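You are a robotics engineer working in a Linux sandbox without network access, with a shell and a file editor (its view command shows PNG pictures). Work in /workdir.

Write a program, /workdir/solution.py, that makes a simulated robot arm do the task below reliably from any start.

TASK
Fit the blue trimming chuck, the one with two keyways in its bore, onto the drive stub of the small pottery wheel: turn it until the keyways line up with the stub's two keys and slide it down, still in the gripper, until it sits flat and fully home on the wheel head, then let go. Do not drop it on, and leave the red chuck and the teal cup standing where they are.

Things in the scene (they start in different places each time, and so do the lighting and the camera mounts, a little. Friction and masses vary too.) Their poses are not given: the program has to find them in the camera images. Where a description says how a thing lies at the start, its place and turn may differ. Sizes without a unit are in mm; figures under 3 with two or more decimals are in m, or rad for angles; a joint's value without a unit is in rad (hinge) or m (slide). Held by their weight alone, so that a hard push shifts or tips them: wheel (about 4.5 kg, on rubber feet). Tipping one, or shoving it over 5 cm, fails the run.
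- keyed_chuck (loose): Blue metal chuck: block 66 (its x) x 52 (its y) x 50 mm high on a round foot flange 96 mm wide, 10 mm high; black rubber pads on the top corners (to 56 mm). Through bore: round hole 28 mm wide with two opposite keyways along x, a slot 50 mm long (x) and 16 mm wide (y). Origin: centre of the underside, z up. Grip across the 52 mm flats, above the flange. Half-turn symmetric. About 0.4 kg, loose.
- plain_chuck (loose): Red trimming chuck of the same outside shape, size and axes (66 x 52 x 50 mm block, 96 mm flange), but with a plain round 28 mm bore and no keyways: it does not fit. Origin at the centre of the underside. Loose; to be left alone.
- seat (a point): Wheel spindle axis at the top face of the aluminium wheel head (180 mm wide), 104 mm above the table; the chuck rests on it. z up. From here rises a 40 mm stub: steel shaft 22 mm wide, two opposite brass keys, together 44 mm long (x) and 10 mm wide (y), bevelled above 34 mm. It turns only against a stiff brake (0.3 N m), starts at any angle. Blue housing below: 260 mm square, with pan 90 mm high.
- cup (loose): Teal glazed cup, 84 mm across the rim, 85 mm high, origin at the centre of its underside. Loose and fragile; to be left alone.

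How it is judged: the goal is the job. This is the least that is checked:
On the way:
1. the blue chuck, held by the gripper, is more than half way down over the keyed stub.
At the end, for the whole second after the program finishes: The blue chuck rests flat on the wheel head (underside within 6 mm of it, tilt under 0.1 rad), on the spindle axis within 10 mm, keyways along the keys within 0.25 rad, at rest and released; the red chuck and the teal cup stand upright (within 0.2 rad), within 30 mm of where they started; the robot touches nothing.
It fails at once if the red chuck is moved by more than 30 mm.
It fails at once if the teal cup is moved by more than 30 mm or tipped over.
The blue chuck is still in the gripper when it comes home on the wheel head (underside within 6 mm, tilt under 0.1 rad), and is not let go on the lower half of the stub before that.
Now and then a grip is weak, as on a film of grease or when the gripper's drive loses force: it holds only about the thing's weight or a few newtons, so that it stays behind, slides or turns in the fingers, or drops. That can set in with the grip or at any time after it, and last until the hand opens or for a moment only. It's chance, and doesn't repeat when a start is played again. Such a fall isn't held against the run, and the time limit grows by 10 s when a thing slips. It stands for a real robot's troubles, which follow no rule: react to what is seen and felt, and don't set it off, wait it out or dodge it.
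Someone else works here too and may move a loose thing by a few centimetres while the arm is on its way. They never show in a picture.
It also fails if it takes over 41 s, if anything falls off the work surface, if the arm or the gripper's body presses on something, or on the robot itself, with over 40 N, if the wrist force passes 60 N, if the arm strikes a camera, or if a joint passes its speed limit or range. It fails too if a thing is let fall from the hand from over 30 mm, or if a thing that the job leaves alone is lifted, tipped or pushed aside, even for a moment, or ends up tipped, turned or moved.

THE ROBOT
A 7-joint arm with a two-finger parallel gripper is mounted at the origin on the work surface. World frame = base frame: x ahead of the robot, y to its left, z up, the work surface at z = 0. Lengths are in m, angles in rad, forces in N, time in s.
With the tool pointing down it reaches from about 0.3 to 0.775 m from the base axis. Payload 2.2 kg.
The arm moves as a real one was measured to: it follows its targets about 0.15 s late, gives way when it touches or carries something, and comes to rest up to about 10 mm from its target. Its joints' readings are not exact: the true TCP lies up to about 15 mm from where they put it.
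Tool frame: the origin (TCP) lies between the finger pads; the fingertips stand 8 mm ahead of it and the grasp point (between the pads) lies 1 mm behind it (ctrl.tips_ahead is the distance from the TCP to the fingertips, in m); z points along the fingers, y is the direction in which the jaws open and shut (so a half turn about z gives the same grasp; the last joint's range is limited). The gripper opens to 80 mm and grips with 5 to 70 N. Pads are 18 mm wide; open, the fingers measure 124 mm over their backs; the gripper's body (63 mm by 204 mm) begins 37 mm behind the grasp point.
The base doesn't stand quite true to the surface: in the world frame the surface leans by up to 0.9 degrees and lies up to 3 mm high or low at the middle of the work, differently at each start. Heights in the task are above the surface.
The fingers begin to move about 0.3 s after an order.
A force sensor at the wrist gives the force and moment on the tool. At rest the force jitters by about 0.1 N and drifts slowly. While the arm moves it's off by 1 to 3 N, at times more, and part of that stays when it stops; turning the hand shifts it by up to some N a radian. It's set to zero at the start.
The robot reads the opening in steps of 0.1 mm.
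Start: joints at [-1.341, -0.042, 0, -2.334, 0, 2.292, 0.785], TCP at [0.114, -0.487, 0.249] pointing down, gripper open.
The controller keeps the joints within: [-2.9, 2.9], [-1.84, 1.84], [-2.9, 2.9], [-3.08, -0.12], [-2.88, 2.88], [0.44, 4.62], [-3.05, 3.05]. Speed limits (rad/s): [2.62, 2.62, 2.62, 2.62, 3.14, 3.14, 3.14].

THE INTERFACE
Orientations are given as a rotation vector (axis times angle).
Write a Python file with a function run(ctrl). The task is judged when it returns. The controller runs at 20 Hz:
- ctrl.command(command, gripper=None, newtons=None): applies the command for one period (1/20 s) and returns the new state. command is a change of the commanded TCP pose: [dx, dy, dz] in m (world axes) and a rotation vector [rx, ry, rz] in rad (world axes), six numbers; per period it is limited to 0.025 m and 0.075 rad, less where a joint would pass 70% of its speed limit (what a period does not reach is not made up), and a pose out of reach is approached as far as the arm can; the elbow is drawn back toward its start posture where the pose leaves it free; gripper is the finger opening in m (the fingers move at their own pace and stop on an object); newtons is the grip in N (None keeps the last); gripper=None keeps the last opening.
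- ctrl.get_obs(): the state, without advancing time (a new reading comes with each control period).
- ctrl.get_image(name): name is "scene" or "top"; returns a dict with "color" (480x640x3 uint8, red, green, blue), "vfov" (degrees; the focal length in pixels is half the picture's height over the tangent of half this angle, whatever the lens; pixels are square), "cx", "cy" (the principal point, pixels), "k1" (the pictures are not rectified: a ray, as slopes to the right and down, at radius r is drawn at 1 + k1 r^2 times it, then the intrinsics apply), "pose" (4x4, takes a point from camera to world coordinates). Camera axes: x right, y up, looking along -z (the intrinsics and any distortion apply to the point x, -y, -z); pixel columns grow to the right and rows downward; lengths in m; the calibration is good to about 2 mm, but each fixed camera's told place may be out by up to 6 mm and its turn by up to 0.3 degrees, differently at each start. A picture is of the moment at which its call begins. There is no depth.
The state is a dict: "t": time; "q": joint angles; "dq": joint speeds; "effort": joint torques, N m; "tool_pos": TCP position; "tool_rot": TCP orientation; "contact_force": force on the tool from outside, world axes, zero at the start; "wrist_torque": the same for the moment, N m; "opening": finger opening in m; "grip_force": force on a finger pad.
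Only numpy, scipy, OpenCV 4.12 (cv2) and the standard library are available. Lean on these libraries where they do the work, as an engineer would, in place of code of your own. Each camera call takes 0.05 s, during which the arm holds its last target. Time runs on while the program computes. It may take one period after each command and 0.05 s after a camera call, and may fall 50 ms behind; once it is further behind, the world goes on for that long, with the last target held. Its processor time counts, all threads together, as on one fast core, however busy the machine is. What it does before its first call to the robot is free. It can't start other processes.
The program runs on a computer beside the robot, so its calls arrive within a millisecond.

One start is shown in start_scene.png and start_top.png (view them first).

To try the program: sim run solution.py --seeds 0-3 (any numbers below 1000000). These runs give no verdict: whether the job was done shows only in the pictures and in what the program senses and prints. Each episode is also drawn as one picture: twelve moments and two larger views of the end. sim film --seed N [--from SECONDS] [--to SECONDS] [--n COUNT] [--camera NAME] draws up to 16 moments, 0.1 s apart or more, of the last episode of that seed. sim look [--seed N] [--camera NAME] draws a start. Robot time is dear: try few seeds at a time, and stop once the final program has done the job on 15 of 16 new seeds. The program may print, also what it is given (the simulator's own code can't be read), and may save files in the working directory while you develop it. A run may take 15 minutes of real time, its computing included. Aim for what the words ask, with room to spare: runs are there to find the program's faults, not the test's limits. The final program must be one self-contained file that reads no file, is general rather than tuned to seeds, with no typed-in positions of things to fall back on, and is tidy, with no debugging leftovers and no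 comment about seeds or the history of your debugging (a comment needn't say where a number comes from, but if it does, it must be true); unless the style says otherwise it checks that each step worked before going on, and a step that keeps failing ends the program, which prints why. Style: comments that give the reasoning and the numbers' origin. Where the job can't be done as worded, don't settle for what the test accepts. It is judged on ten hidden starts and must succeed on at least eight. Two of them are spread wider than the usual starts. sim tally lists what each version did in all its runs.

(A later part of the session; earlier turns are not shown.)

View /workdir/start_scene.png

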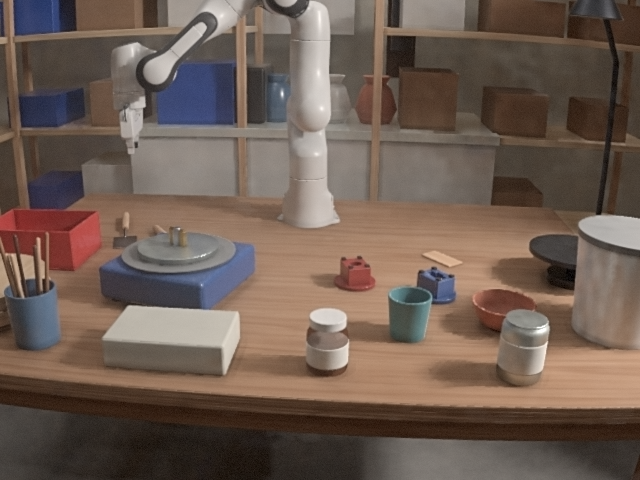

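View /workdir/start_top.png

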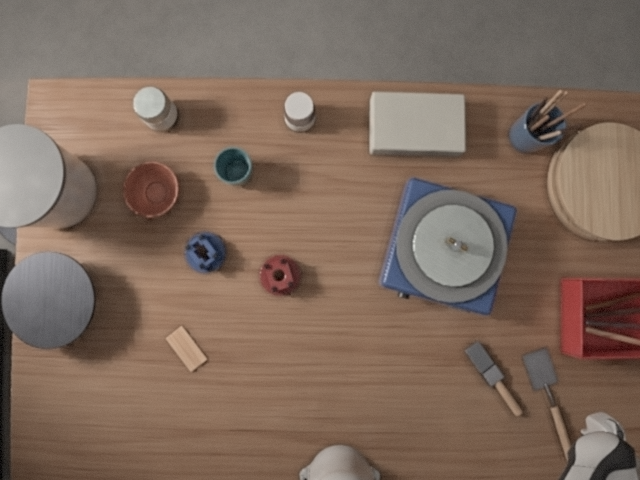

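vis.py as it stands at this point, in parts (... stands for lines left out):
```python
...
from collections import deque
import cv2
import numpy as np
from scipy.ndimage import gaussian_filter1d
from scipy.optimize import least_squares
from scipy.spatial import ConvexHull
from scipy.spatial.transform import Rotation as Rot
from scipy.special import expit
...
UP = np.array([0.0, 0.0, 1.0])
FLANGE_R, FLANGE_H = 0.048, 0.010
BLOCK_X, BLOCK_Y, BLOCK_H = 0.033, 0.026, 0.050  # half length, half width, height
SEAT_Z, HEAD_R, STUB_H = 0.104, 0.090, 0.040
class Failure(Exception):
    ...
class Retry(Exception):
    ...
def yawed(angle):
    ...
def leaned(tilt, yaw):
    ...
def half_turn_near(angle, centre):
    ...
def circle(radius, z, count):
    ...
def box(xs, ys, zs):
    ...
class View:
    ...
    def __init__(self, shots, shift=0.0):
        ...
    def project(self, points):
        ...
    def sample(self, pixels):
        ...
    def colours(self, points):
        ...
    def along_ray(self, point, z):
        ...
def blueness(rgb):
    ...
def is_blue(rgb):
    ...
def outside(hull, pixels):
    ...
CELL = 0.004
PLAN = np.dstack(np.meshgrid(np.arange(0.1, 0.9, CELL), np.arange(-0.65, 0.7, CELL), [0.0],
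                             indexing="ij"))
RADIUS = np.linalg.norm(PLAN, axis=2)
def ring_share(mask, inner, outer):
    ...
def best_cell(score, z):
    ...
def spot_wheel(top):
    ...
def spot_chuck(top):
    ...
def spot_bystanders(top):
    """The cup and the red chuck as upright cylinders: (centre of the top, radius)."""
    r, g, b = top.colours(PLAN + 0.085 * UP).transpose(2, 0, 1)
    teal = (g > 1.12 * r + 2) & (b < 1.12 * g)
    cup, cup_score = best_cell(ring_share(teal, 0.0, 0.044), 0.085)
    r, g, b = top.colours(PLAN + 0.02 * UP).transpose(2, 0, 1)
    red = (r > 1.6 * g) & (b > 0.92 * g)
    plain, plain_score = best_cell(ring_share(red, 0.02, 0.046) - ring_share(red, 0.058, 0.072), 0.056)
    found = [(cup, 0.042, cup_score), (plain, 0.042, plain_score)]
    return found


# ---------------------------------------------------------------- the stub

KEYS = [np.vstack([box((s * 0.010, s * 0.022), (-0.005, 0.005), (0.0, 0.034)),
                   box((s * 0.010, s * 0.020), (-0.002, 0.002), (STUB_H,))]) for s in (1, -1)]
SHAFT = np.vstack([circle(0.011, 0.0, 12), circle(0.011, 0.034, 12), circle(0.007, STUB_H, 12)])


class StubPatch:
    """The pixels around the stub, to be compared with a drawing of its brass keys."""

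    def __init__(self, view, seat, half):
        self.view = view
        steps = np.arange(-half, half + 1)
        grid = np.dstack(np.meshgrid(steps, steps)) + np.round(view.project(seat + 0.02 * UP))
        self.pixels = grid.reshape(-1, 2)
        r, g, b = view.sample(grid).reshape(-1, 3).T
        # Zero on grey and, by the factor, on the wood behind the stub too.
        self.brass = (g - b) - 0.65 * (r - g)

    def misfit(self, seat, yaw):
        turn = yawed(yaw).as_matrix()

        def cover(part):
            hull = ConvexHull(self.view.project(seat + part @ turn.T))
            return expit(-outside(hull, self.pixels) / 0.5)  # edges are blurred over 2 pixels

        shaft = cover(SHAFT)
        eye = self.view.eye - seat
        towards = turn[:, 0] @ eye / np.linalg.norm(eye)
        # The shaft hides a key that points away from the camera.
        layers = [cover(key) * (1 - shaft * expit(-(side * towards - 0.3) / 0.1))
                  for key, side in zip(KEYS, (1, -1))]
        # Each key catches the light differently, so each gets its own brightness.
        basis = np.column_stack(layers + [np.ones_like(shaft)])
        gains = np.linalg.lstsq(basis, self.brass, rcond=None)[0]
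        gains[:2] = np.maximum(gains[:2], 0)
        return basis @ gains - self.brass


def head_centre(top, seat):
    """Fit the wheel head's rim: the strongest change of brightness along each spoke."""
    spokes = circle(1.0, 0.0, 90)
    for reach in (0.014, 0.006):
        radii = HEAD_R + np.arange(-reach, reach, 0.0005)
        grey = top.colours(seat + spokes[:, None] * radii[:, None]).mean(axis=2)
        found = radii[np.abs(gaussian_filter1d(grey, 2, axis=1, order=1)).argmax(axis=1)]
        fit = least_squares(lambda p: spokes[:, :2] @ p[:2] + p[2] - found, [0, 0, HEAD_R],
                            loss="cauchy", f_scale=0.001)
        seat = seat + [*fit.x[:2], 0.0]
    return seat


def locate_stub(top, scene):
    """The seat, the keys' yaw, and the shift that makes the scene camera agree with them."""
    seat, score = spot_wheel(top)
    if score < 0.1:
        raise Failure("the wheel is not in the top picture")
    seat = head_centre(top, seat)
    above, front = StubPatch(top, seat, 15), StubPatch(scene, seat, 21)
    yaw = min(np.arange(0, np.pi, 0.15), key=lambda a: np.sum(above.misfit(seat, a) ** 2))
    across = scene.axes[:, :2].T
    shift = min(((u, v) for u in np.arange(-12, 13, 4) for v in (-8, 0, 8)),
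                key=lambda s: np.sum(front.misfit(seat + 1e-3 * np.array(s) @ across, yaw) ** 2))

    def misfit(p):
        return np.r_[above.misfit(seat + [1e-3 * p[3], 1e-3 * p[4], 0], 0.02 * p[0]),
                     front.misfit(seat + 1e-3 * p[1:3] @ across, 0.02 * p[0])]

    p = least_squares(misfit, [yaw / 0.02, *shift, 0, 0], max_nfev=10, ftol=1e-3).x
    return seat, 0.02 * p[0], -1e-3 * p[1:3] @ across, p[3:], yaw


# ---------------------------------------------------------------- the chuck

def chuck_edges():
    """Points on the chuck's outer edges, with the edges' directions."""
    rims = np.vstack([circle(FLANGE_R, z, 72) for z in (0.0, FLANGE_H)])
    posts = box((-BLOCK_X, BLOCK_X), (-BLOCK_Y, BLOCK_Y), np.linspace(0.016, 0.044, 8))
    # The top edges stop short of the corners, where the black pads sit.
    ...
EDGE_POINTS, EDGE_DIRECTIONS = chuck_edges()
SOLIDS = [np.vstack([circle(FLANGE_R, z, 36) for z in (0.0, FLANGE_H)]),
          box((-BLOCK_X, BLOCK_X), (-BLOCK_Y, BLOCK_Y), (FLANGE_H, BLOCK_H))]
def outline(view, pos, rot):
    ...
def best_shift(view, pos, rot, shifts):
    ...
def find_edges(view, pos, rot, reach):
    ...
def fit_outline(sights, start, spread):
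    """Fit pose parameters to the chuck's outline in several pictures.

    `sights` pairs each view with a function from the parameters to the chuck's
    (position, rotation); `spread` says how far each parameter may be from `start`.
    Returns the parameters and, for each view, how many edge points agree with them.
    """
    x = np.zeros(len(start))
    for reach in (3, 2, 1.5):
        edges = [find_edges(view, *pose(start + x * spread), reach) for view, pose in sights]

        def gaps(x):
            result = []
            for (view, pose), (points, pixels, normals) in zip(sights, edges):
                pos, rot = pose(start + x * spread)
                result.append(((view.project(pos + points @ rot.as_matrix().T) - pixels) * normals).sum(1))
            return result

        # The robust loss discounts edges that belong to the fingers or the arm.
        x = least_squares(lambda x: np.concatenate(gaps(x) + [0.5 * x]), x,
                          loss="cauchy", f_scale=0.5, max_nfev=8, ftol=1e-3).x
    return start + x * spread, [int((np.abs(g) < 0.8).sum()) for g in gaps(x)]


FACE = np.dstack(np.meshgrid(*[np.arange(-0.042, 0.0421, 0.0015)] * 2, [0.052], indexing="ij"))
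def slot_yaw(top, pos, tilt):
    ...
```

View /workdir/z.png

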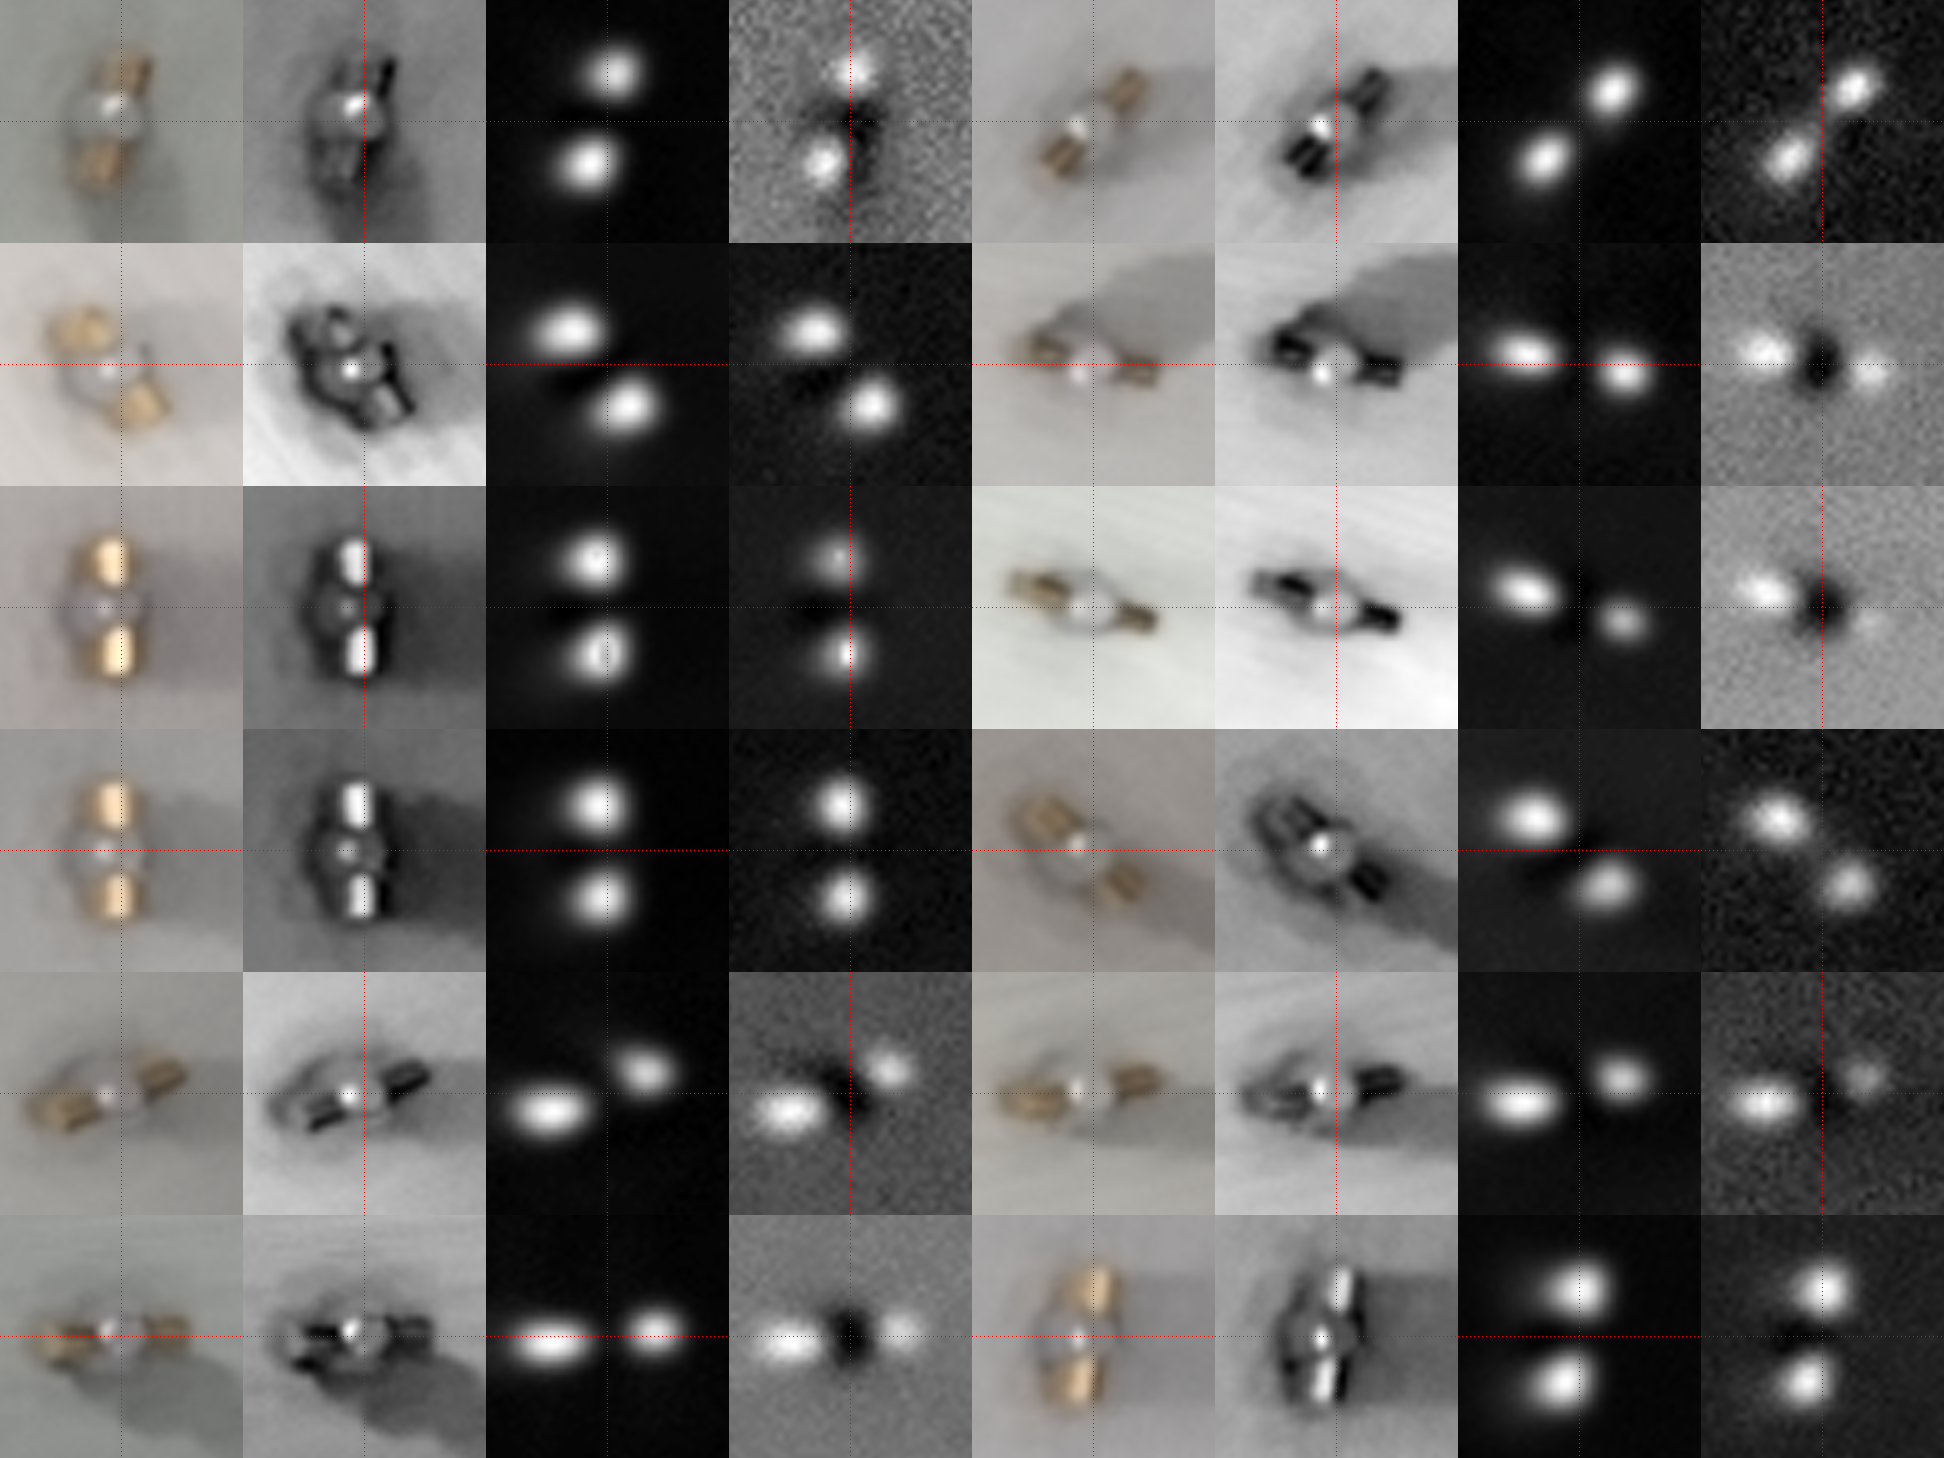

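```bash
cd /workdir; python3 - <<'E'
s=open('vis.py').read()
a=s.index('class StubPatch'); b=s.index('def head_centre')
s=s[:a]+'''class StubPatch:
    """The pixels around the stub, to be compared with a drawing of its brass keys."""

    def __init__(self, view, seat, half, brass):
        self.view = view
        steps = np.arange(-half, half + 1)
        self.pixels = np.dstack(np.meshgrid(steps, steps)) + np.round(view.project(seat + 0.02 * UP))
        self.brass = (view.sample(self.pixels) @ brass).ravel()

    def misfit(self, seat, yaw):
        turn = yawed(yaw).as_matrix()

        def cover(part):
            hull = ConvexHull(self.view.project(seat + part @ turn.T))
            return expit(-outside(hull, self.pixels) / 0.3)

        shaft = cover(SHAFT)
        eye = self.view.eye - seat
        towards = turn[:, 0] @ eye / np.linalg.norm(eye)
        # The shaft hides a key that points away from the camera, and the cameras
        # blur colour by a little over a pixel (fitted to the pictures).
        layers = [cv2.GaussianBlur(cover(key) * (1 - shaft * expit((0.15 - side * towards) / 0.05)),
                                   (0, 0), BL).ravel() for key, side in zip(KEYS, (1, -1))]
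        # Each key catches the light differently, so each gets its own brightness.
        basis = np.column_stack(layers + [np.ones(shaft.size)])
        gains = np.linalg.lstsq(basis, self.brass, rcond=None)[0]
        gains[:2] = np.maximum(gains[:2], 0)
        return basis @ gains - self.brass


'''+s[b:]
a=s.index('    above, front = '); b=s.index('# ---------------------------------------------------------------- the chuck')
s=s[:a]+'''
    def settle(misfit, guesses):
        start = min(guesses, key=lambda p: np.sum(misfit(np.array(p)) ** 2))
        return least_squares(misfit, start, x_scale="jac", max_nfev=8, ftol=1e-3)

    # From above the keys stand on grey, so red minus blue shows them cleanly.
    above = StubPatch(top, seat, 15, [1, 0, -1])
    f1 = settle(lambda p: above.misfit(seat + [*p[1:], 0.0], p[0]),
                 [(a, 0.0, 0.0) for a in np.arange(0, np.pi, 0.25)])
    yaw=f1.x[0]
    # From the front there is wood behind them; this mix is zero on both grey and wood.
    front = StubPatch(scene, seat, 21, [-0.65, 1.65, -1])
    across = scene.axes[:, :2].T
    f2 = settle(lambda p: front.misfit(seat + p @ across, yaw),
                   [(u, v) for u in np.arange(-0.021, 0.022, 0.006) for v in (-0.007, 0.007)])
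    return seat, yaw, -f2.x @ across, np.r_[f1.x[1:]*1e3,f1.cost/100,f2.cost/100], 0


'''+s[b:]
s=s.replace("UP = np","BL=1.2\nUP = np",1)
open('vis.py','w').write(s)
E
for b in 0.9 1.2 1.5; do sed -i "s/^BL=.*/BL=$b/" vis.py;  OMP_NUM_THREADS=1 python3 t1.py | cut -d'|' -f1; echo; done;  sed -i "s/^BL=.*/BL=1.2/" vis.py; python3 t1.py >/dev/null
```

View /workdir/z.png

```text
[ 0.526 -0.191  0.104] 2.860 0.00 [-3.722 11.12   8.063] [ 1.698 -1.918 34.351 27.093] 
[ 0.568 -0.284  0.104] 0.660 0.00 [ 3.051 -1.152 -7.171] [-0.103 -1.765 68.525 44.653] 
[ 0.537 -0.286  0.104] 0.029 0.00 [ 1.996  5.066 -6.491] [  0.716  -1.732 125.311  70.489] 
[ 0.519 -0.192  0.104] 0.017 0.00 [-1.967 -5.147  6.052] [  0.152  -1.424 117.706  48.095] 
[ 0.398 -0.323  0.104] 1.966 0.00 [-2.629 -2.205  6.632] [-0.804 -1.076 15.208 31.578] 
[ 0.476 -0.233  0.104] 1.679 0.00 [-1.846  8.557  2.891] [-0.255 -1.045 19.344 45.682] 
[ 0.547 -0.074  0.104] 2.362 0.00 [ 1.906 -5.596 -3.675] [-0.169 -0.947 30.066 94.228] 
[ 0.476 -0.169  0.104] 1.393 0.00 [-0.188  1.009  0.281] [ 0.044 -0.536  8.455 38.161] 
[ 0.429 -0.174  0.104] 1.270 0.00 [-1.382 -3.29   4.75 ] [-0.43  -0.754 13.491 37.574] 
[ 0.51  -0.266  0.104] 0.839 0.00 [ 0.232 -2.074 -0.124] [ 0.422 -1.651 14.474 41.879] 
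[ 0.383 -0.282  0.104] 1.805 0.00 [-0.161  6.392 -1.259] [ -0.437  -0.749  12.658 101.102] 
[ 0.576 -0.25   0.104] 2.958 0.00 [-1.324 -3.826  4.06 ] [ 0.895 -1.568 94.14  70.499] 

[ 0.526 -0.191  0.104] 2.862 0.00 [-3.746 11.117  8.128] [ 1.682 -1.897 25.841 26.291] 
[ 0.568 -0.284  0.104] 0.657 0.00 [ 3.056 -1.189 -7.178] [-0.088 -1.775 52.389 43.014] 
[ 0.537 -0.286  0.104] 0.036 0.00 [ 2.038  5.244 -6.643] [ 0.778 -1.896 99.888 69.972] 
[ 0.519 -0.192  0.104] 0.021 0.00 [-1.963 -5.113  6.033] [ 0.122 -1.455 89.992 46.672] 
[ 0.398 -0.323  0.104] 1.966 0.00 [-2.615 -2.17   6.593] [-0.817 -1.074 10.048 29.224] 
[ 0.476 -0.233  0.104] 1.676 0.00 [-1.858  8.554  2.923] [-0.261 -0.974 12.461 41.999] 
[ 0.547 -0.074  0.104] 2.362 0.00 [ 1.935 -5.631 -3.742] [-0.198 -0.92  23.601 87.561] 
[ 0.476 -0.169  0.104] 1.393 0.00 [-0.213  0.998  0.346] [ 0.054 -0.485  6.111 37.606] 
[ 0.429 -0.174  0.104] 1.278 0.00 [-1.393 -3.273  4.778] [-0.366 -0.763  9.553 36.123] 
[ 0.51  -0.266  0.104] 0.838 0.00 [ 0.254 -2.044 -0.191] [ 0.428 -1.663 10.878 40.305] 
[ 0.383 -0.282  0.104] 1.805 0.00 [-0.11   6.408 -1.387] [-0.432 -0.733  8.397 98.1  ] 
[ 0.576 -0.25   0.104] 2.959 0.00 [-1.345 -3.816  4.109] [ 0.895 -1.591 73.451 69.041] 

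[ 0.526 -0.191  0.104] 2.863 0.00 [-3.772 11.085  8.202] [ 1.682 -1.89  19.805 25.867] 
[ 0.568 -0.284  0.104] 0.655 0.00 [ 3.026 -1.22  -7.097] [-0.088 -1.776 40.938 42.286] 
[ 0.537 -0.286  0.104] 0.042 0.00 [ 2.102  5.417 -6.853] [ 0.826 -2.004 80.06  70.045] 
[ 0.519 -0.192  0.104] 0.025 0.00 [-1.954 -5.084  6.005] [ 0.117 -1.489 68.312 46.086] 
[ 0.398 -0.323  0.104] 1.966 0.00 [-2.599 -2.129  6.546] [-0.819 -1.055  6.888 28.236] 
[ 0.476 -0.233  0.104] 1.673 0.00 [-1.905  8.537  3.045] [-0.282 -0.87   7.506 40.04 ] 
[ 0.547 -0.074  0.104] 2.362 0.00 [ 1.986 -5.643 -3.866] [-0.226 -0.893 18.31  83.23 ] 
[ 0.476 -0.169  0.104] 1.392 0.00 [-0.227  0.972  0.385] [ 0.054 -0.425  4.395 38.776] 
[ 0.429 -0.174  0.104] 1.277 0.00 [-1.389 -3.296  4.772] [-0.367 -0.727  7.205 36.045] 
[ 0.51  -0.266  0.104] 0.837 0.00 [ 0.263 -2.007 -0.223] [ 0.436 -1.657  9.129 39.485] 
[ 0.383 -0.282  0.104] 1.803 0.00 [-0.053  6.431 -1.534] [-0.448 -0.67   6.2   96.13 ] 
[ 0.576 -0.25   0.104] 2.963 0.00 [-1.339 -3.745  4.079] [ 0.907 -1.564 57.664 68.614]
```

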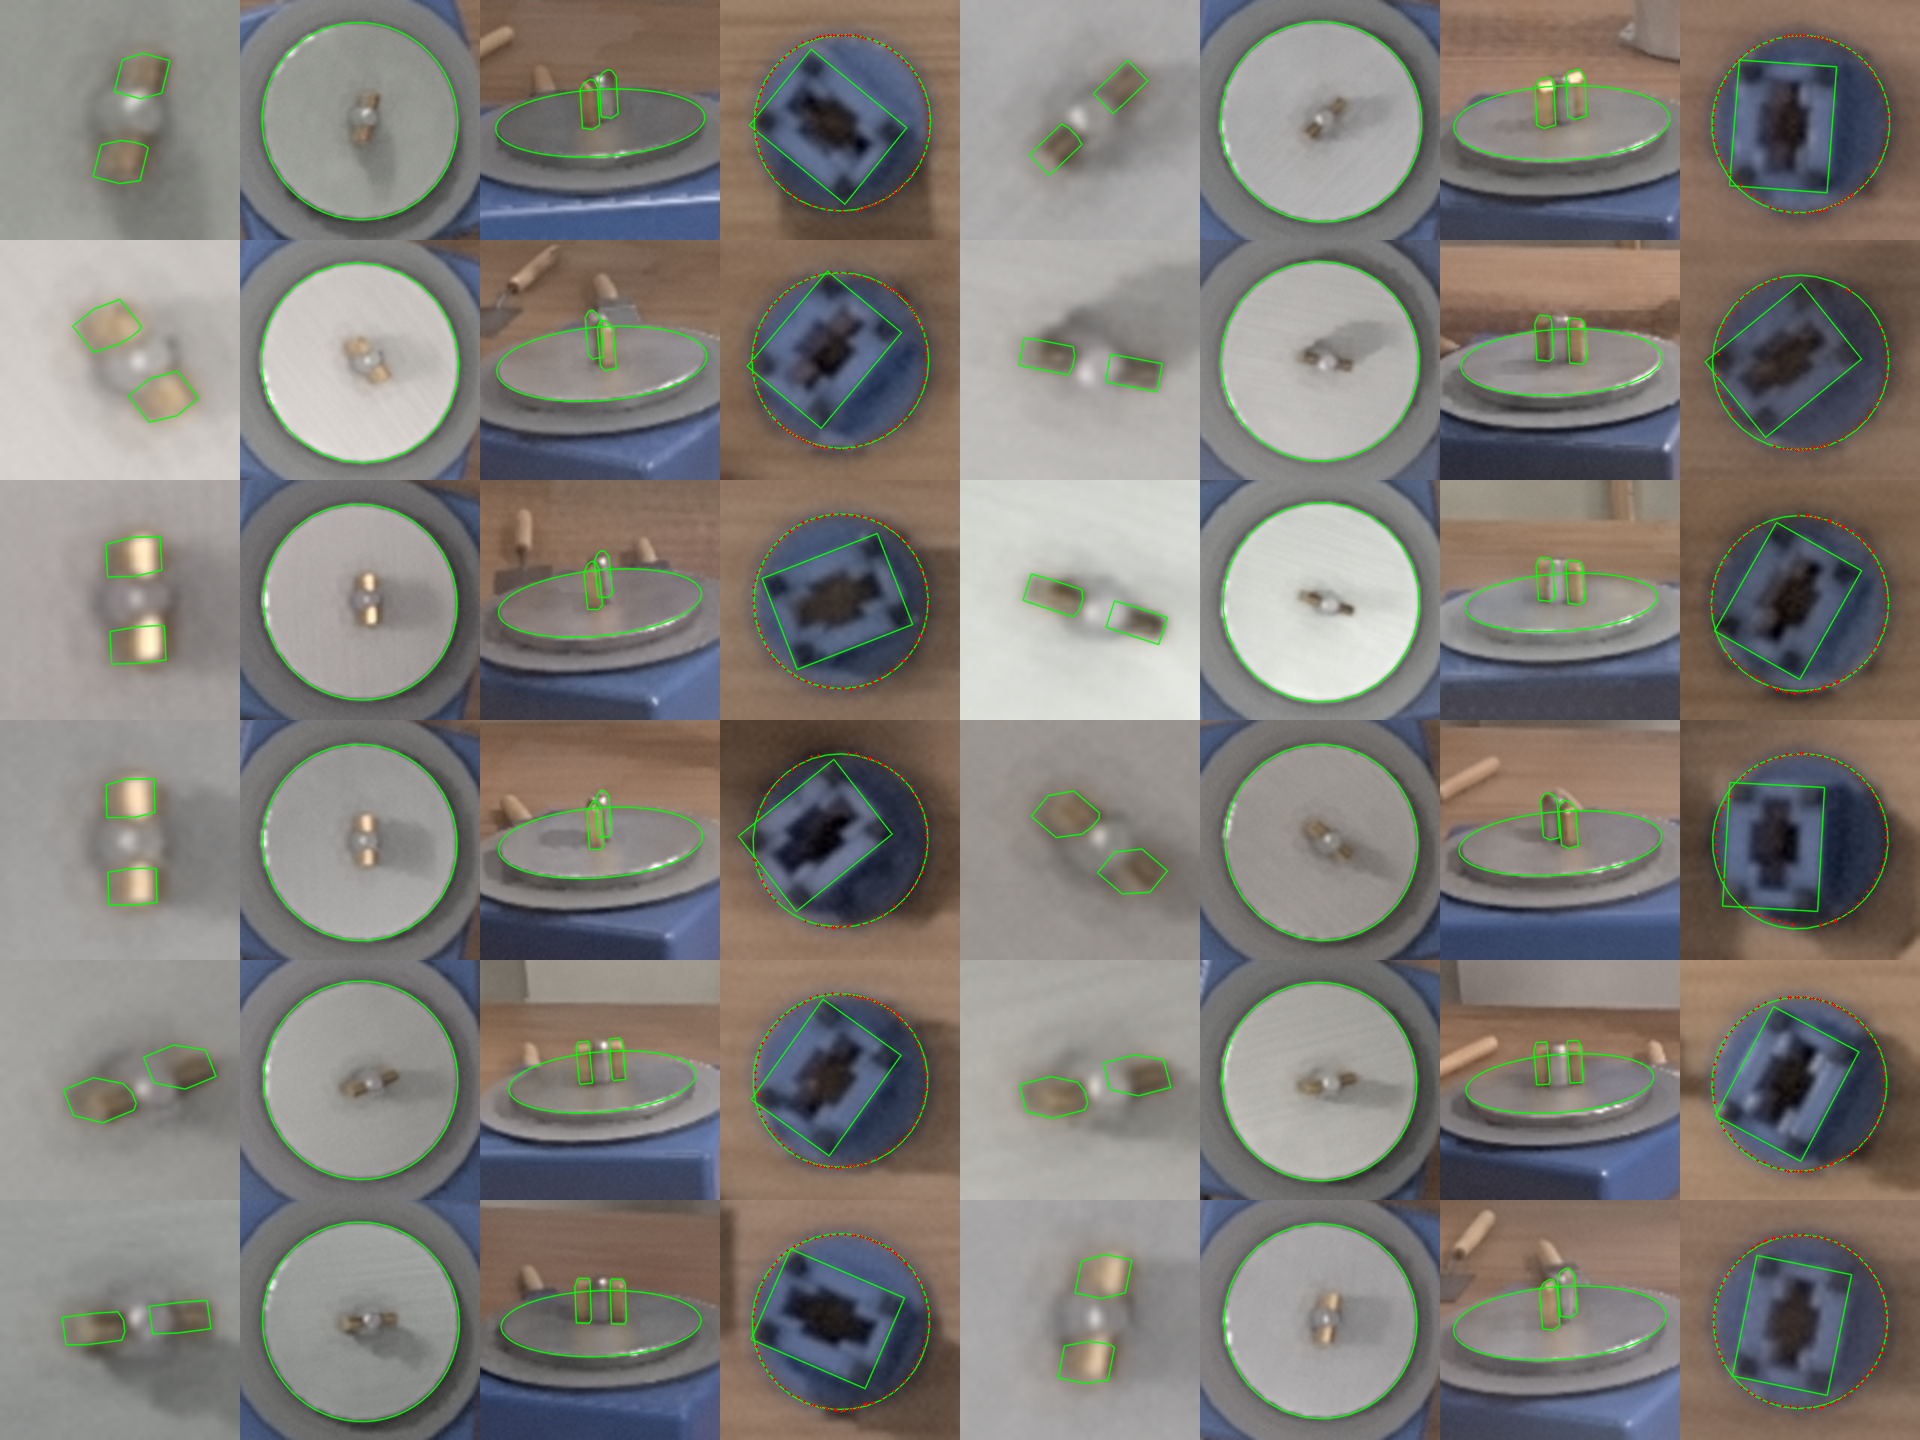

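```bash
cd /workdir; python3 - <<'E'
s=open('vis.py').read()
s=s.replace("BL=1.2\n","").replace("(0, 0), BL)","(0, 0), 1.5)").replace("by a little over a pixel (fitted to the pictures)","by about 1.5 pixels (the best fit to their pictures)")
s=s.replace('ftol=1e-3)\n\n    # From above','ftol=1e-3).x\n\n    # From above')
s=s.replace("f1 = settle","yaw = settle").replace("(0, np.pi, 0.25)])\n    yaw=f1.x[0]","(0, np.pi, 0.25)])[0]").replace("f2 = settle","shift = settle")
s=s.replace("return seat, yaw, -f2.x @ across, np.r_[f1.x[1:]*1e3,f1.cost/100,f2.cost/100], 0","return seat, yaw, -shift @ across")
a=s.index('    plain, plain_score'); b=s.index('# ---------------------------------------------------------------- the stub')
s=s[:a]+'''    score = ring_share(red, 0.02, 0.046) - 3 * ring_share(red, 0.058, 0.072)
    plain, plain_score = best_cell(score, 0.056)
    # 42 mm is the cup's radius and also half the diagonal of the chuck's block.
    return [(centre, 0.042) for centre, s in ((cup, cup_score), (plain, plain_score)) if s > 0.3]


'''+s[b:]
s+='''

def locate_chuck(top, scene, seat):
    """The loose chuck's (position, tilt, yaw), or None if it is not seen standing in full view."""
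    spot, score = spot_chuck(top)
    if score < 0.45:
        return None
    pos, tilt = spot - FLANGE_H * UP, np.zeros(2)
    yaw, _ = slot_yaw(top, pos, tilt)
    xy, _ = fit_outline([(top, lambda p: (np.r_[p, 0.0], yawed(yaw)))], pos[:2], 0.01)
    pos = np.r_[xy, 0.0]
    yaw, match = slot_yaw(top, pos, tilt)
    return (pos, tilt, yaw) if match > 0.55 else None


# ---------------------------------------------------------------- the arm

PERIOD = 0.05
LAG_PERIODS = 3  # the arm follows 0.15 s late
FLIP = Rot.from_rotvec([np.pi, 0.0, 0.0])  # between the tool frame and a z-up hand frame
OPEN, GRIP_FORCE = 0.080, 65.0


class Arm:
    """Moves the TCP through poses [x, y, z, tilt about x, tilt about y, yaw].

    Friction and load leave the arm several mm and 0.02 rad off its command, so
    whenever it goes slowly an integrator trims the command by the error read back.
    """

    def __init__(self, ctrl):
        self.ctrl = ctrl
        self.obs = ctrl.get_obs()
        self.goal = np.r_[self.pos, 0.0, 0.0, self.rot.as_rotvec()[2]]
        self.sent = self.pos, self.rot
        self.trim = np.zeros(6)
        self.past = deque([self.goal] * (LAG_PERIODS + 1), maxlen=LAG_PERIODS + 1)
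        self.holding = False

    @property
    def pos(self):
        return np.array(self.obs["tool_pos"])

    @property
    def rot(self):
        return Rot.from_rotvec(self.obs["tool_rot"]) * FLIP

    @property
    def wrench(self):
        return np.r_[self.obs["contact_force"], self.obs["wrist_torque"]]

    def error(self, pose):
        return np.r_[pose[:3] - self.pos, (leaned(pose[3:5], pose[5]) * self.rot.inv()).as_rotvec()]

    def step(self, goal, trimmed=1.0, **grip):
        """One period. `trimmed` masks the axes on which the integrator may work."""
        self.goal = np.array(goal)
        pos = self.goal[:3] + self.trim[:3]
        rot = Rot.from_rotvec(self.trim[3:]) * leaned(self.goal[3:5], self.goal[5])
        self.obs = self.ctrl.command(np.r_[pos - self.sent[0], (rot * self.sent[1].inv()).as_rotvec()], **grip)
        self.sent = pos, rot
        self.past.append(self.goal)
        pace = np.abs(self.goal - self.past[0]) / (LAG_PERIODS * PERIOD)
        if pace[:3].max() < 0.07 and pace[3:].max() < 0.2:
            self.trim += 0.2 * np.multiply(trimmed, self.error(self.past[0]))
        if self.holding and not self.has_chuck():
            self.holding = False
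            raise Retry("the chuck slipped out of the fingers")

    def has_chuck(self):
        return abs(self.obs["opening"] - 2 * BLOCK_Y) < 0.004

    def follow(self, path, speed):
        """Run along a row of poses, easing in and out, inside the controller's rate limits."""
        legs = np.diff(path, axis=0)
        cost = np.maximum(np.linalg.norm(legs[:, :3], axis=1) / speed, np.linalg.norm(legs[:, 3:], axis=1) / 1.3)
        clock = np.r_[0.0, np.cumsum(cost + 1e-6)]
        cruise = int(clock[-1] / PERIOD) + 1
        rate = np.convolve(np.ones(cruise), np.hanning(min(cruise, 8) + 4))
        for t in clock[-1] * np.cumsum(rate)[1:-1] / rate.sum():
            self.step([np.interp(t, clock, column) for column in np.transpose(path)])

    def move(self, *poses, speed=0.25):
        self.follow([self.goal, *poses], speed)

    def rise_to(self, z, speed=0.25):
        if z > self.goal[2]:
            self.move(np.r_[self.goal[:2], z, self.goal[3:]], speed=speed)

    def hold(self, seconds, trimmed=1.0, **grip):
        for _ in range(round(seconds / PERIOD)):
            self.step(self.goal, trimmed, **grip)

    def settle(self, tolerance, seconds):
        self.hold(0.2)
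        for _ in range(round(seconds / PERIOD)):
            if np.linalg.norm(self.error(self.goal)[:3]) < tolerance:
                break
            self.step(self.goal)

    def resting_wrench(self):
        """The sensor's offset changes with every move, so it is read anew before each descent."""
        readings = []
        for _ in range(3):
            self.step(self.goal)
            readings.append(self.wrench)
        return np.mean(readings, axis=0)

    def stop_here(self):
        """Take the load off a contact: aim at the height that the arm is really at."""
        self.goal = np.r_[self.goal[:2], self.pos[2], self.goal[3:]]
        self.past.extend([self.goal] * LAG_PERIODS)

    def close(self):
        """Grip, and say whether the fingers stopped on the 52 mm flats."""
        self.hold(0.5, 0.0, gripper=0.0, newtons=GRIP_FORCE)
        for _ in range(20):
            before = self.obs["opening"]
            self.hold(0.1, 0.0)
            if before - self.obs["opening"] < 0.0003:
                break
        self.holding = self.has_chuck()
        return self.holding

    def open(self):
        self.holding = False
        for _ in range(40):
            self.step(self.goal, 0.0, gripper=OPEN)
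            if self.obs["opening"] > OPEN - 0.005:
                return
        raise Failure("the gripper does not open")


def arc(start, end, bulge=0.0):
    """Poses from start to end that swing round the base instead of cutting in towards it."""
    s = np.linspace(0, 1, 25)
    path = start + s[:, None] * (end - start)
    radius, bearing = (np.interp(s, [0, 1], [f(p[1], p[0]) for p in (start, end)])
                       for f in (np.hypot, np.arctan2))
    radius += bulge * np.sin(np.pi * s)
    path[:, 0], path[:, 1] = radius * np.cos(bearing), radius * np.sin(bearing)
    return path


# ---------------------------------------------------------------- the job

BODY_X, BODY_Y, BODY_Z = 0.0315, 0.102, 0.038  # gripper body: half sizes, height over the TCP
PAN_R, PAN_H = 0.125, 0.090  # the radius is read off the pictures
GRASP_Z = 0.034  # TCP over the chuck's underside: the pads in the middle of the flats
CARRY_Z = SEAT_Z + STUB_H + 0.025  # the chuck's underside in transit
SHOW_YAW = 0.8  # hand yaw at which the top camera sees most of the flange past the wrist


def plan_grasp(pos, tilt, yaw, obstacles):
    """The grasp nearest to the central one that keeps the gripper's wide body clear.

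    The body passes over the red chuck but not over the cup or the pan. Near those
    the hand slides along the flats, grips higher, or rolls its near end up.
    """
    rot = leaned(tilt, yaw)

    def merit(option):
        slide, height, roll = option
        room = 0.015  # enough for the usual error of camera and arm
        for centre, radius in obstacles:
            x, y, z = rot.inv().apply(centre - pos) - [slide, 0.0, height + BODY_Z]
            beside = np.hypot(max(abs(x) - BODY_X, 0), max(abs(y) - BODY_Y, 0)) - radius
            over = -z + roll * np.sign(y) * np.clip(abs(y) - radius, 0.0, BODY_Y)
            room = min(room, max(beside, over))
        return room - 0.1 * abs(slide) - 0.3 * (height - GRASP_Z) - 0.03 * abs(roll)

    slide, height, roll = max(box((0, -0.008, 0.008, -0.015, 0.015), (GRASP_Z, 0.038, 0.042),
                                  (0, -0.08, 0.08, -0.15, 0.15)), key=merit)
    lean = tilt + roll * np.array([np.cos(yaw), np.sin(yaw)])
    return np.r_[pos + rot.apply([slide, 0.0, height]), lean, yaw]


class Job:
    def __init__(self, ctrl):
        self.ctrl = ctrl
        self.arm = Arm(ctrl)
        self.scene_shift = 0.0
        top, scene = self.look("top", 2), self.look("scene", 2)
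        self.seat, key_yaw, self.scene_shift = locate_stub(top, scene)
        self.key_yaw = half_turn_near(key_yaw, 0.2)
        self.bystanders = spot_bystanders(top)
        spot, score = spot_chuck(top)
        if score < 0.45:
            raise Failure("the blue chuck is not in the top picture")
        self.guess = spot
        self.yaw_guess = slot_yaw(top, spot - FLANGE_H * UP, (0, 0))[0]

    def look(self, name, count=1):
        shots = [self.ctrl.get_image(name) for _ in range(count)]
        return View(shots, self.scene_shift if name == "scene" else 0.0)

    def survey(self):
        """Stand just behind the chuck, out of the top camera's way, and measure it."""
        arm = self.arm
        for back in (0.16, 0.26):
            x, y = max(self.guess[0] - back, 0.15), self.guess[1]
            y = np.copysign(max(abs(y), np.sqrt(max(0.33 ** 2 - x ** 2, 0.0))), y)
            arm.follow(arc(arm.goal, np.r_[x, y, max(0.20, self.guess[2] + 0.14), 0.0, 0.0,
                                           half_turn_near(self.yaw_guess, SHOW_YAW)]), 0.42)
            arm.hold(0.15)
            top, scene = self.look("top"), self.look("scene")
            found = locate_chuck(top, scene, self.seat)
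            if found:
                self.bystanders = spot_bystanders(top)
                self.guess, _, self.yaw_guess = found
                return found, scene
        raise Retry("the blue chuck is not seen standing anywhere within reach")

    def pick(self):
        """Grip the chuck across its flats. Returns the TCP's height over its underside."""
        arm = self.arm
        (pos, tilt, yaw), before = self.survey()
        yaw = half_turn_near(yaw, SHOW_YAW)
        rot = leaned(tilt, yaw)
        obstacles = self.bystanders + [(np.r_[self.seat[:2], PAN_H], PAN_R)]
        grasp = plan_grasp(pos, tilt, yaw, obstacles)
        axis = np.r_[rot.apply(UP), 0.0, 0.0, 0.0]
        arm.move(grasp + 0.09 * axis, grasp + 0.055 * axis, speed=0.3)
        arm.settle(0.002, 0.5)

        # The hand now hides the chuck from above, but the front view shows if it was moved.
        shifts = box(np.arange(-0.06, 0.061, 0.006), np.arange(-0.05, 0.051, 0.003), (0.0,))
        then, now = (best_shift(view, pos, rot, shifts)[0] for view in (before, self.look("scene")))
        if abs(now[0] - then[0]) > 0.0125 or abs(now[1] - then[1]) > 0.0065:
            arm.rise_to(pos[2] + 0.15)
            raise Retry("the chuck was moved")

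        nudge = np.zeros(6)
        for _ in range(4):
            touch = self.reach(grasp + nudge)
            if touch is None or arm.pos[2] < pos[2] + 0.044:
                break
            # The moment tells how far out along the jaws' line the contact is.
            side = rot.apply([0.0, 1.0, 0.0])
            lever = touch[3:] @ rot.apply([1.0, 0.0, 0.0]) / max(touch[2], 1.0)
            if abs(lever) < 0.07:  # a fingertip stands on the chuck: move that way
                nudge[:3] += 0.011 * np.sign(lever) * side
            else:  # the body stands on something else
                obstacles.append((arm.pos + np.sign(lever) * BODY_Y * side + BODY_Z * UP, 0.02))
                grasp = plan_grasp(pos, tilt, yaw, obstacles)
            arm.move(arm.goal + 0.012 * axis, grasp + nudge + 0.042 * axis, speed=0.12)
            arm.settle(0.002, 0.5)
        else:
            raise Retry("the hand cannot get down around the chuck")
        if not arm.close():
            raise Retry("the fingers did not close on the chuck's flats")
        return arm.pos[2] - pos[2]

    def reach(self, target):
        """Descend to the target. Returns the wrench of whatever stopped the hand, or None."""
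        arm = self.arm
        zero, start = arm.resting_wrench(), arm.goal
        count = int(np.linalg.norm((target - start)[:3]) / (0.05 * PERIOD)) + 1
        for i in range(1, count + LAG_PERIODS + 2):
            arm.step(start + min(i / count, 1.0) * (target - start))
            touch = arm.wrench - zero
            if touch[2] > 4.5:  # above the sensor's 3 N error in motion
                arm.stop_here()
                return touch
        return None

    def carry(self, height):
        """Take the chuck to where both cameras see it, a little short of the stub."""
        arm = self.arm
        arm.rise_to(arm.goal[2] + 0.03, speed=0.1)
        arm.rise_to(CARRY_Z + height)
        # The farther out it is, the more of the flange the wrist hides from the top camera.
        short = np.clip(self.seat[0] - 0.46, 0.0, 0.08)
        end = np.r_[self.seat[0] - short, self.seat[1], CARRY_Z + height, 0.0, 0.0, SHOW_YAW]

        def merit(bulge):
            """Prefer a way that does not take the load over the cup or the red chuck."""
            path = arc(arm.goal, end, bulge)[:, :2]
            gaps = [np.linalg.norm(path - centre[:2], axis=1).min() for centre, _ in self.bystanders]
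            radius = np.linalg.norm(path[6:-6], axis=1)
            return min(gaps + [0.13]) - 0.1 * abs(bulge) - (radius.min() < 0.32 or radius.max() > 0.72)

        arm.follow(arc(arm.goal, end, max((0.0, -0.05, 0.05, -0.1, 0.1, -0.15), key=merit)), 0.35)

    def align(self, height):
        """Measure the held chuck at two hand yaws. Returns the hand pose that seats it.

        The unknowns are the arm's error in the cameras' frame (3), the chuck's slide along
        the pads and its pitch between them; the flats fix its yaw and roll in the hand.
        """
        arm = self.arm

        def placed(tcp, hand):
            return lambda p: (tcp + p[:3] + hand.apply([p[3], 0.0, -height]),
                              hand * Rot.from_rotvec([0.0, p[4], 0.0]))

        def sight(name):
            arm.hold(PERIOD, 0.0)
            return self.look(name), placed(arm.pos, arm.rot)

        arm.hold(0.25)
        top, scene = sight("top"), sight("scene")
        # A coarse search across the front view, then along its line of sight from above.
        fit = np.zeros(5)
        steps = np.arange(-0.036, 0.0361, 0.002)
        fit[:3], seen = best_shift(scene[0], *scene[1](fit), box((0.0,), steps, steps))
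        ray = self.seat + 0.06 * UP - scene[0].eye
        fit[:3] += best_shift(top[0], *top[1](fit), np.outer(steps, ray / np.linalg.norm(ray)))[0]
        spread = np.array([0.01, 0.01, 0.01, 0.01, 0.1])
        fit, counts = fit_outline([top, scene], fit, spread)
        if seen < 0.3 or counts[1] < 30:
            raise Retry("the chuck does not hang in the hand as it should")

        def seated(p):
            yaw = self.key_yaw
            tilt = -p[4] * np.array([-np.sin(yaw), np.cos(yaw)])
            return np.r_[self.seat - p[:3] - leaned(tilt, yaw).apply([p[3], 0.0, -height]), tilt, yaw]

        above = np.r_[(STUB_H + 0.02) * UP, 0.0, 0.0, 0.0]
        arm.move(seated(fit) + above, speed=0.15)
        arm.hold(0.3)
        turned = sight("scene")
        slides = np.arange(-0.03, 0.031, 0.002)
        change = turned[1](fit)[1].apply([1.0, 0.0, 0.0]) - scene[1](fit)[1].apply([1.0, 0.0, 0.0])
        if np.linalg.norm(change) > 0.1:
            shift = best_shift(turned[0], *turned[1](fit), np.outer(slides, change))[0]
            slide = shift @ change / (change @ change)
            fit[:4] += slide * np.r_[-scene[1](fit)[1].apply([1.0, 0.0, 0.0]), 1.0]
        fit, counts = fit_outline([top, scene, turned], fit, spread)
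        if min(counts[1:]) < 30:
            raise Retry("the chuck is shifting in the hand")
        self.dbg = fit, counts, [top, scene, turned]
        return seated(fit)

    def press_home(self, home):
        """Slide down over the stub until stopped. Returns the height left, and the wrench."""
        arm = self.arm
        arm.move(home + np.r_[(STUB_H + 0.012) * UP, 0.0, 0.0, 0.0], speed=0.08)
        arm.settle(0.001, 1.0)
        zero = arm.resting_wrench()
        while arm.goal[2] > home[2] - 0.03:
            left = arm.pos[2] - home[2]
            touch = arm.wrench - zero
            if touch[2] > 12.0:
                return left, touch
            # Once the stub may be touching, give way to it rather than hold the line.
            push = np.sign(touch[:2]) * np.maximum(np.abs(touch[:2]) - 1.5, 0.0)
            free = np.linalg.norm(touch[:3]) < 2.0
            speed = 0.018 if left > STUB_H - 0.01 or left < 0.008 else 0.035
            arm.step(arm.goal + np.r_[0.0002 * push, -speed * PERIOD, 0.0, 0.0, 0.0],
                     np.array([1, 1, 0, 1, 1, 1]) * free)
        raise Retry("the chuck met nothing where the wheel head should be")

    def insert(self, height):
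        arm = self.arm
        home = self.align(height)
        for x, y in ((0, 0), (0.004, 0), (-0.004, 0), (0, 0.005), (0, -0.005)):
            left, touch = self.press_home(home + np.r_[yawed(self.key_yaw).apply([x, y, 0]), 0, 0, 0])
            if left < 0.008:
                break
            arm.stop_here()
            arm.rise_to(home[2] + STUB_H + 0.008, speed=0.08)
        else:
            raise Failure("the chuck does not go over the stub")
        # Ease off to about the chuck's weight, so that the arm does not spring when it lets go.
        arm.goal = arm.goal + np.r_[0.006 * UP, 0.0, 0.0, 0.0]
        arm.hold(0.2, 0.0)
        arm.open()
        arm.stop_here()
        arm.rise_to(home[2] + 0.08, speed=0.15)
        arm.hold(0.2)

    def verify(self):
        """With the hand clear, the front view must show the chuck down on the wheel head."""
        scene, rot = self.look("scene"), yawed(self.key_yaw)
        steps = np.arange(-0.044, 0.045, 0.002)
        shift, seen = best_shift(scene, self.seat, rot, box((0.0,), steps, steps))
        if seen < 0.3 or np.linalg.norm(shift) > 0.007:
            raise Retry("the chuck is not seen home on the wheel head")
        return shift, seen

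    def recover(self):
        arm = self.arm
        if arm.pos[2] > CARRY_Z - 0.05:
            self.guess = np.r_[arm.pos[:2], 0.0]
        arm.open()
        arm.stop_here()
        arm.rise_to(max(0.20, min(arm.goal[2] + 0.06, 0.25)))


def run(ctrl):
    try:
        job = Job(ctrl)
        for _ in range(5):
            try:
                height = job.pick()
                job.carry(height)
                job.insert(height)
                job.verify()
                print("done: the chuck is home on the wheel head")
                return
            except Retry as trouble:
                print(f"{job.arm.obs['t']:.1f} s: {trouble}")
                job.recover()
        raise Failure("five attempts have failed")
    except Failure as reason:
        print(f"stopped: {reason}")
'''
open('solution.py','w').write(s)
E
cat > hooks.py <<'E'

import pickle,time,functools
np.set_printoptions(precision=1,suppress=True,linewidth=200)
_L=[];_I=[];_E=[];_C={}
def _wrap(cls,name,fmt):
    f=getattr(cls,name)
    def g(self,*a,**k):
        r=f(self,*a,**k); _E.append((name,_C['c'].get_obs()['t']))
        print('%5.1f'%_C['c'].get_obs()['t'],name,fmt(self,r)); return r
    setattr(cls,name,g)
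_wrap(Job,'__init__',lambda s,r:(s.seat*1e3,round(float(s.key_yaw),2),s.scene_shift*1e3))
_wrap(Job,'survey',lambda s,r:(r[0][0]*1e3,r[0][1]*100,round(float(r[0][2]),2),[b[0]*1e3 for b in s.bystanders]))
_wrap(Job,'reach',lambda s,r:(r,s.arm.error(s.arm.goal)*1e3,s.arm.goal*1e3))
_wrap(Job,'align',lambda s,r:(s.dbg[0]*1e3,s.dbg[1]) if hasattr(s,'dbg') else r*1e3)
_wrap(Job,'press_home',lambda s,r:(round(float(r[0])*1e3,1),r[1][:3],r[1][3:]*100))
_wrap(Job,'verify',lambda s,r:r and (r[0]*1e3,round(float(r[1]),2)))
_st=Arm.step
def _step(self,*a,**k):
    try: _st(self,*a,**k)
    finally: _L.append(dict(self.obs,goal=self.goal.copy(),trim=self.trim.copy()))
Arm.step=_step
_lk=Job.look
def _look(self,n,c=1):
    v=_lk(self,n,c); _I.append((n,self.arm.obs,dict(v.__dict__,rgb=v.rgb.astype('uint8')))); _C['job']=self; return v
Job.look=_look
_fo=fit_outline;_F=[]
def fit_outline(sights,start,spread):
    r=_fo(sights,start,spread); _F.append([(v.eye,_C['c'].get_obs()['t'],[i for i,x in enumerate(_I) if x[2]['centre'] is v.centre][0],p(r[0])[0],p(r[0])[1].as_rotvec()) for v,p in sights]); return r
_run=run
def run(ctrl):
    _C['c']=ctrl
    try: _run(ctrl)
    finally:
        j=_C['job']; tag='%d_%d'%(j.seat[0]*1e3,-j.seat[1]*1e3); print('log',tag)
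        pickle.dump(dict(L=_L,I=_I,E=_E,F=_F,seat=j.seat,ky=j.key_yaw),open('d/r_%s.pkl'%tag,'wb'))
E
cat > go.sh <<'E'
cat solution.py hooks.py $2 > dev.py; sim run dev.py --seeds $1 | sed 's/array//g; s/peaks (forces.*limit)//' | grep -v 'drawn, pic\|printed:'
E
sh go.sh 0-3
```

```text
seed 0: ran (21.45 s)
  : {'wrist_N': 9.38, 'joint_speed': 0.5}
      0.2 __init__ (([ 568.2, -284. ,  104. ]), 0.66, ([ 3. , -1.3, -7. ]))
      3.2 survey (([639.4, 271.2,   0. ]), ([0., 0.]), 2.48, [([760., 190.,  85.])])
      6.7 reach (None, ([-1.7, -1.1, -0. , -0.6, -0.3, -0.1]), ([ 639.4,  271.2,   34. ,    0. ,    0. , -663.2]))
     13.3 align (([  1.2,   5.4,   6.7,   3.7, -53.2]), [15, 41, 31])
     18.1 press_home (1.8, ([-2.6,  1. , 12.3]), ([ 3.1, 53.3, -1.6]))
     20.1 verify (([ 0.,  0., -2.]), 0.61)
    done: the chuck is home on the wheel head
    log 568_284
seed 1: ran (21.65 s, 0.05 s of it while the program computed)
  : {'wrist_N': 9.07, 'joint_speed': 0.4}
      0.2 __init__ (([ 526.5, -191. ,  104. ]), -0.28, ([-3.8, 11.2,  8.1]))
      3.2 survey (([419.5, 272.2,   0. ]), ([0., 0.]), 0.87, [([692., 266.,  85.]), ([484., 146.,  56.])])
      6.7 reach (None, ([-0.7, -0.4,  0.2, -1.7,  2. , -4.3]), ([419.5, 272.2,  34. ,   0. ,   0. , 872.7]))
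     13.3 align (([ -5.7,  14.2,   1.8,  -1.9, -30.9]), [22, 50, 39])
     18.3 press_home (2.9, ([-1.4,  1.3, 12.1]), ([-19.7,  30.5,  -5.9]))
     20.4 verify (([0., 0., 2.]), 0.55)
    done: the chuck is home on the wheel head
    log 526_190
seed 2: ran (27.0 s, 0.05 s of it while the program computed)
  : {'wrist_N': 17.34, 'joint_speed': 0.41}; upsets: ['keyed_chuck was moved 19 mm at 4.4 s']
      0.2 __init__ (([ 519.1, -191.7,  104. ]), 0.02, ([-1.9, -5.1,  5.8]))
      3.9 survey (([538.9, 448.6,   0. ]), ([0., 0.]), 2.27, [([672., 270.,  85.]), ([484., 174.,  56.])])
    6.3 s: the chuck was moved
      8.1 survey (([555.1, 439.1,   0. ]), ([0., 0.]), 2.27, [([672., 270.,  85.]), ([484., 174.,  56.])])
     11.4 reach (None, ([ 0.6,  0.3, -1.1, -3.3,  3.3, -2.6]), ([ 555.1,  439.1,   34. ,    0. ,    0. , 2268.9]))
     18.3 align (([  4.3,   4.4,   8.7,  -3.7, -36.1]), [19, 46, 44])
     23.6 press_home (-4.4, ([-4.1,  1.7, 19.9]), ([  6.9, 108.6,  -7.2]))
     25.7 verify (([ 0., -2., -2.]), 0.7)
    done: the chuck is home on the wheel head
    log 519_191
seed 3: ran (22.4 s)
  : {'wrist_N': 9.66, 'joint_speed': 0.45}; upsets: ['keyed_chuck was moved 25 mm at 2.2 s']
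      0.2 __init__ (([ 397.9, -322.9,  104. ]), -1.18, ([-2.5, -2.1,  6.4]))
      3.1 survey (([495.8, 289.9,   0. ]), ([0., 0.]), 2.55, [([732., 266.,  85.]), ([408., 374.,  56.])])
      6.5 reach (None, ([-0.1, -0.1, -0.2, -1.1,  1.7,  0.9]), ([ 495.8,  289.9,   34. ,    0. ,    0. , -593.4]))
     14.3 align (([ -1.9,   2. ,   0. ,   3.6, -46.2]), [16, 44, 47])
     19.0 press_home (-0.1, ([-2.6,  1.2, 12.5]), ([ 1.2, 27.2,  5.1]))
     21.1 verify (([ 0.,  2., -4.]), 0.68)
    done: the chuck is home on the wheel head
    log 397_322
4 run
```

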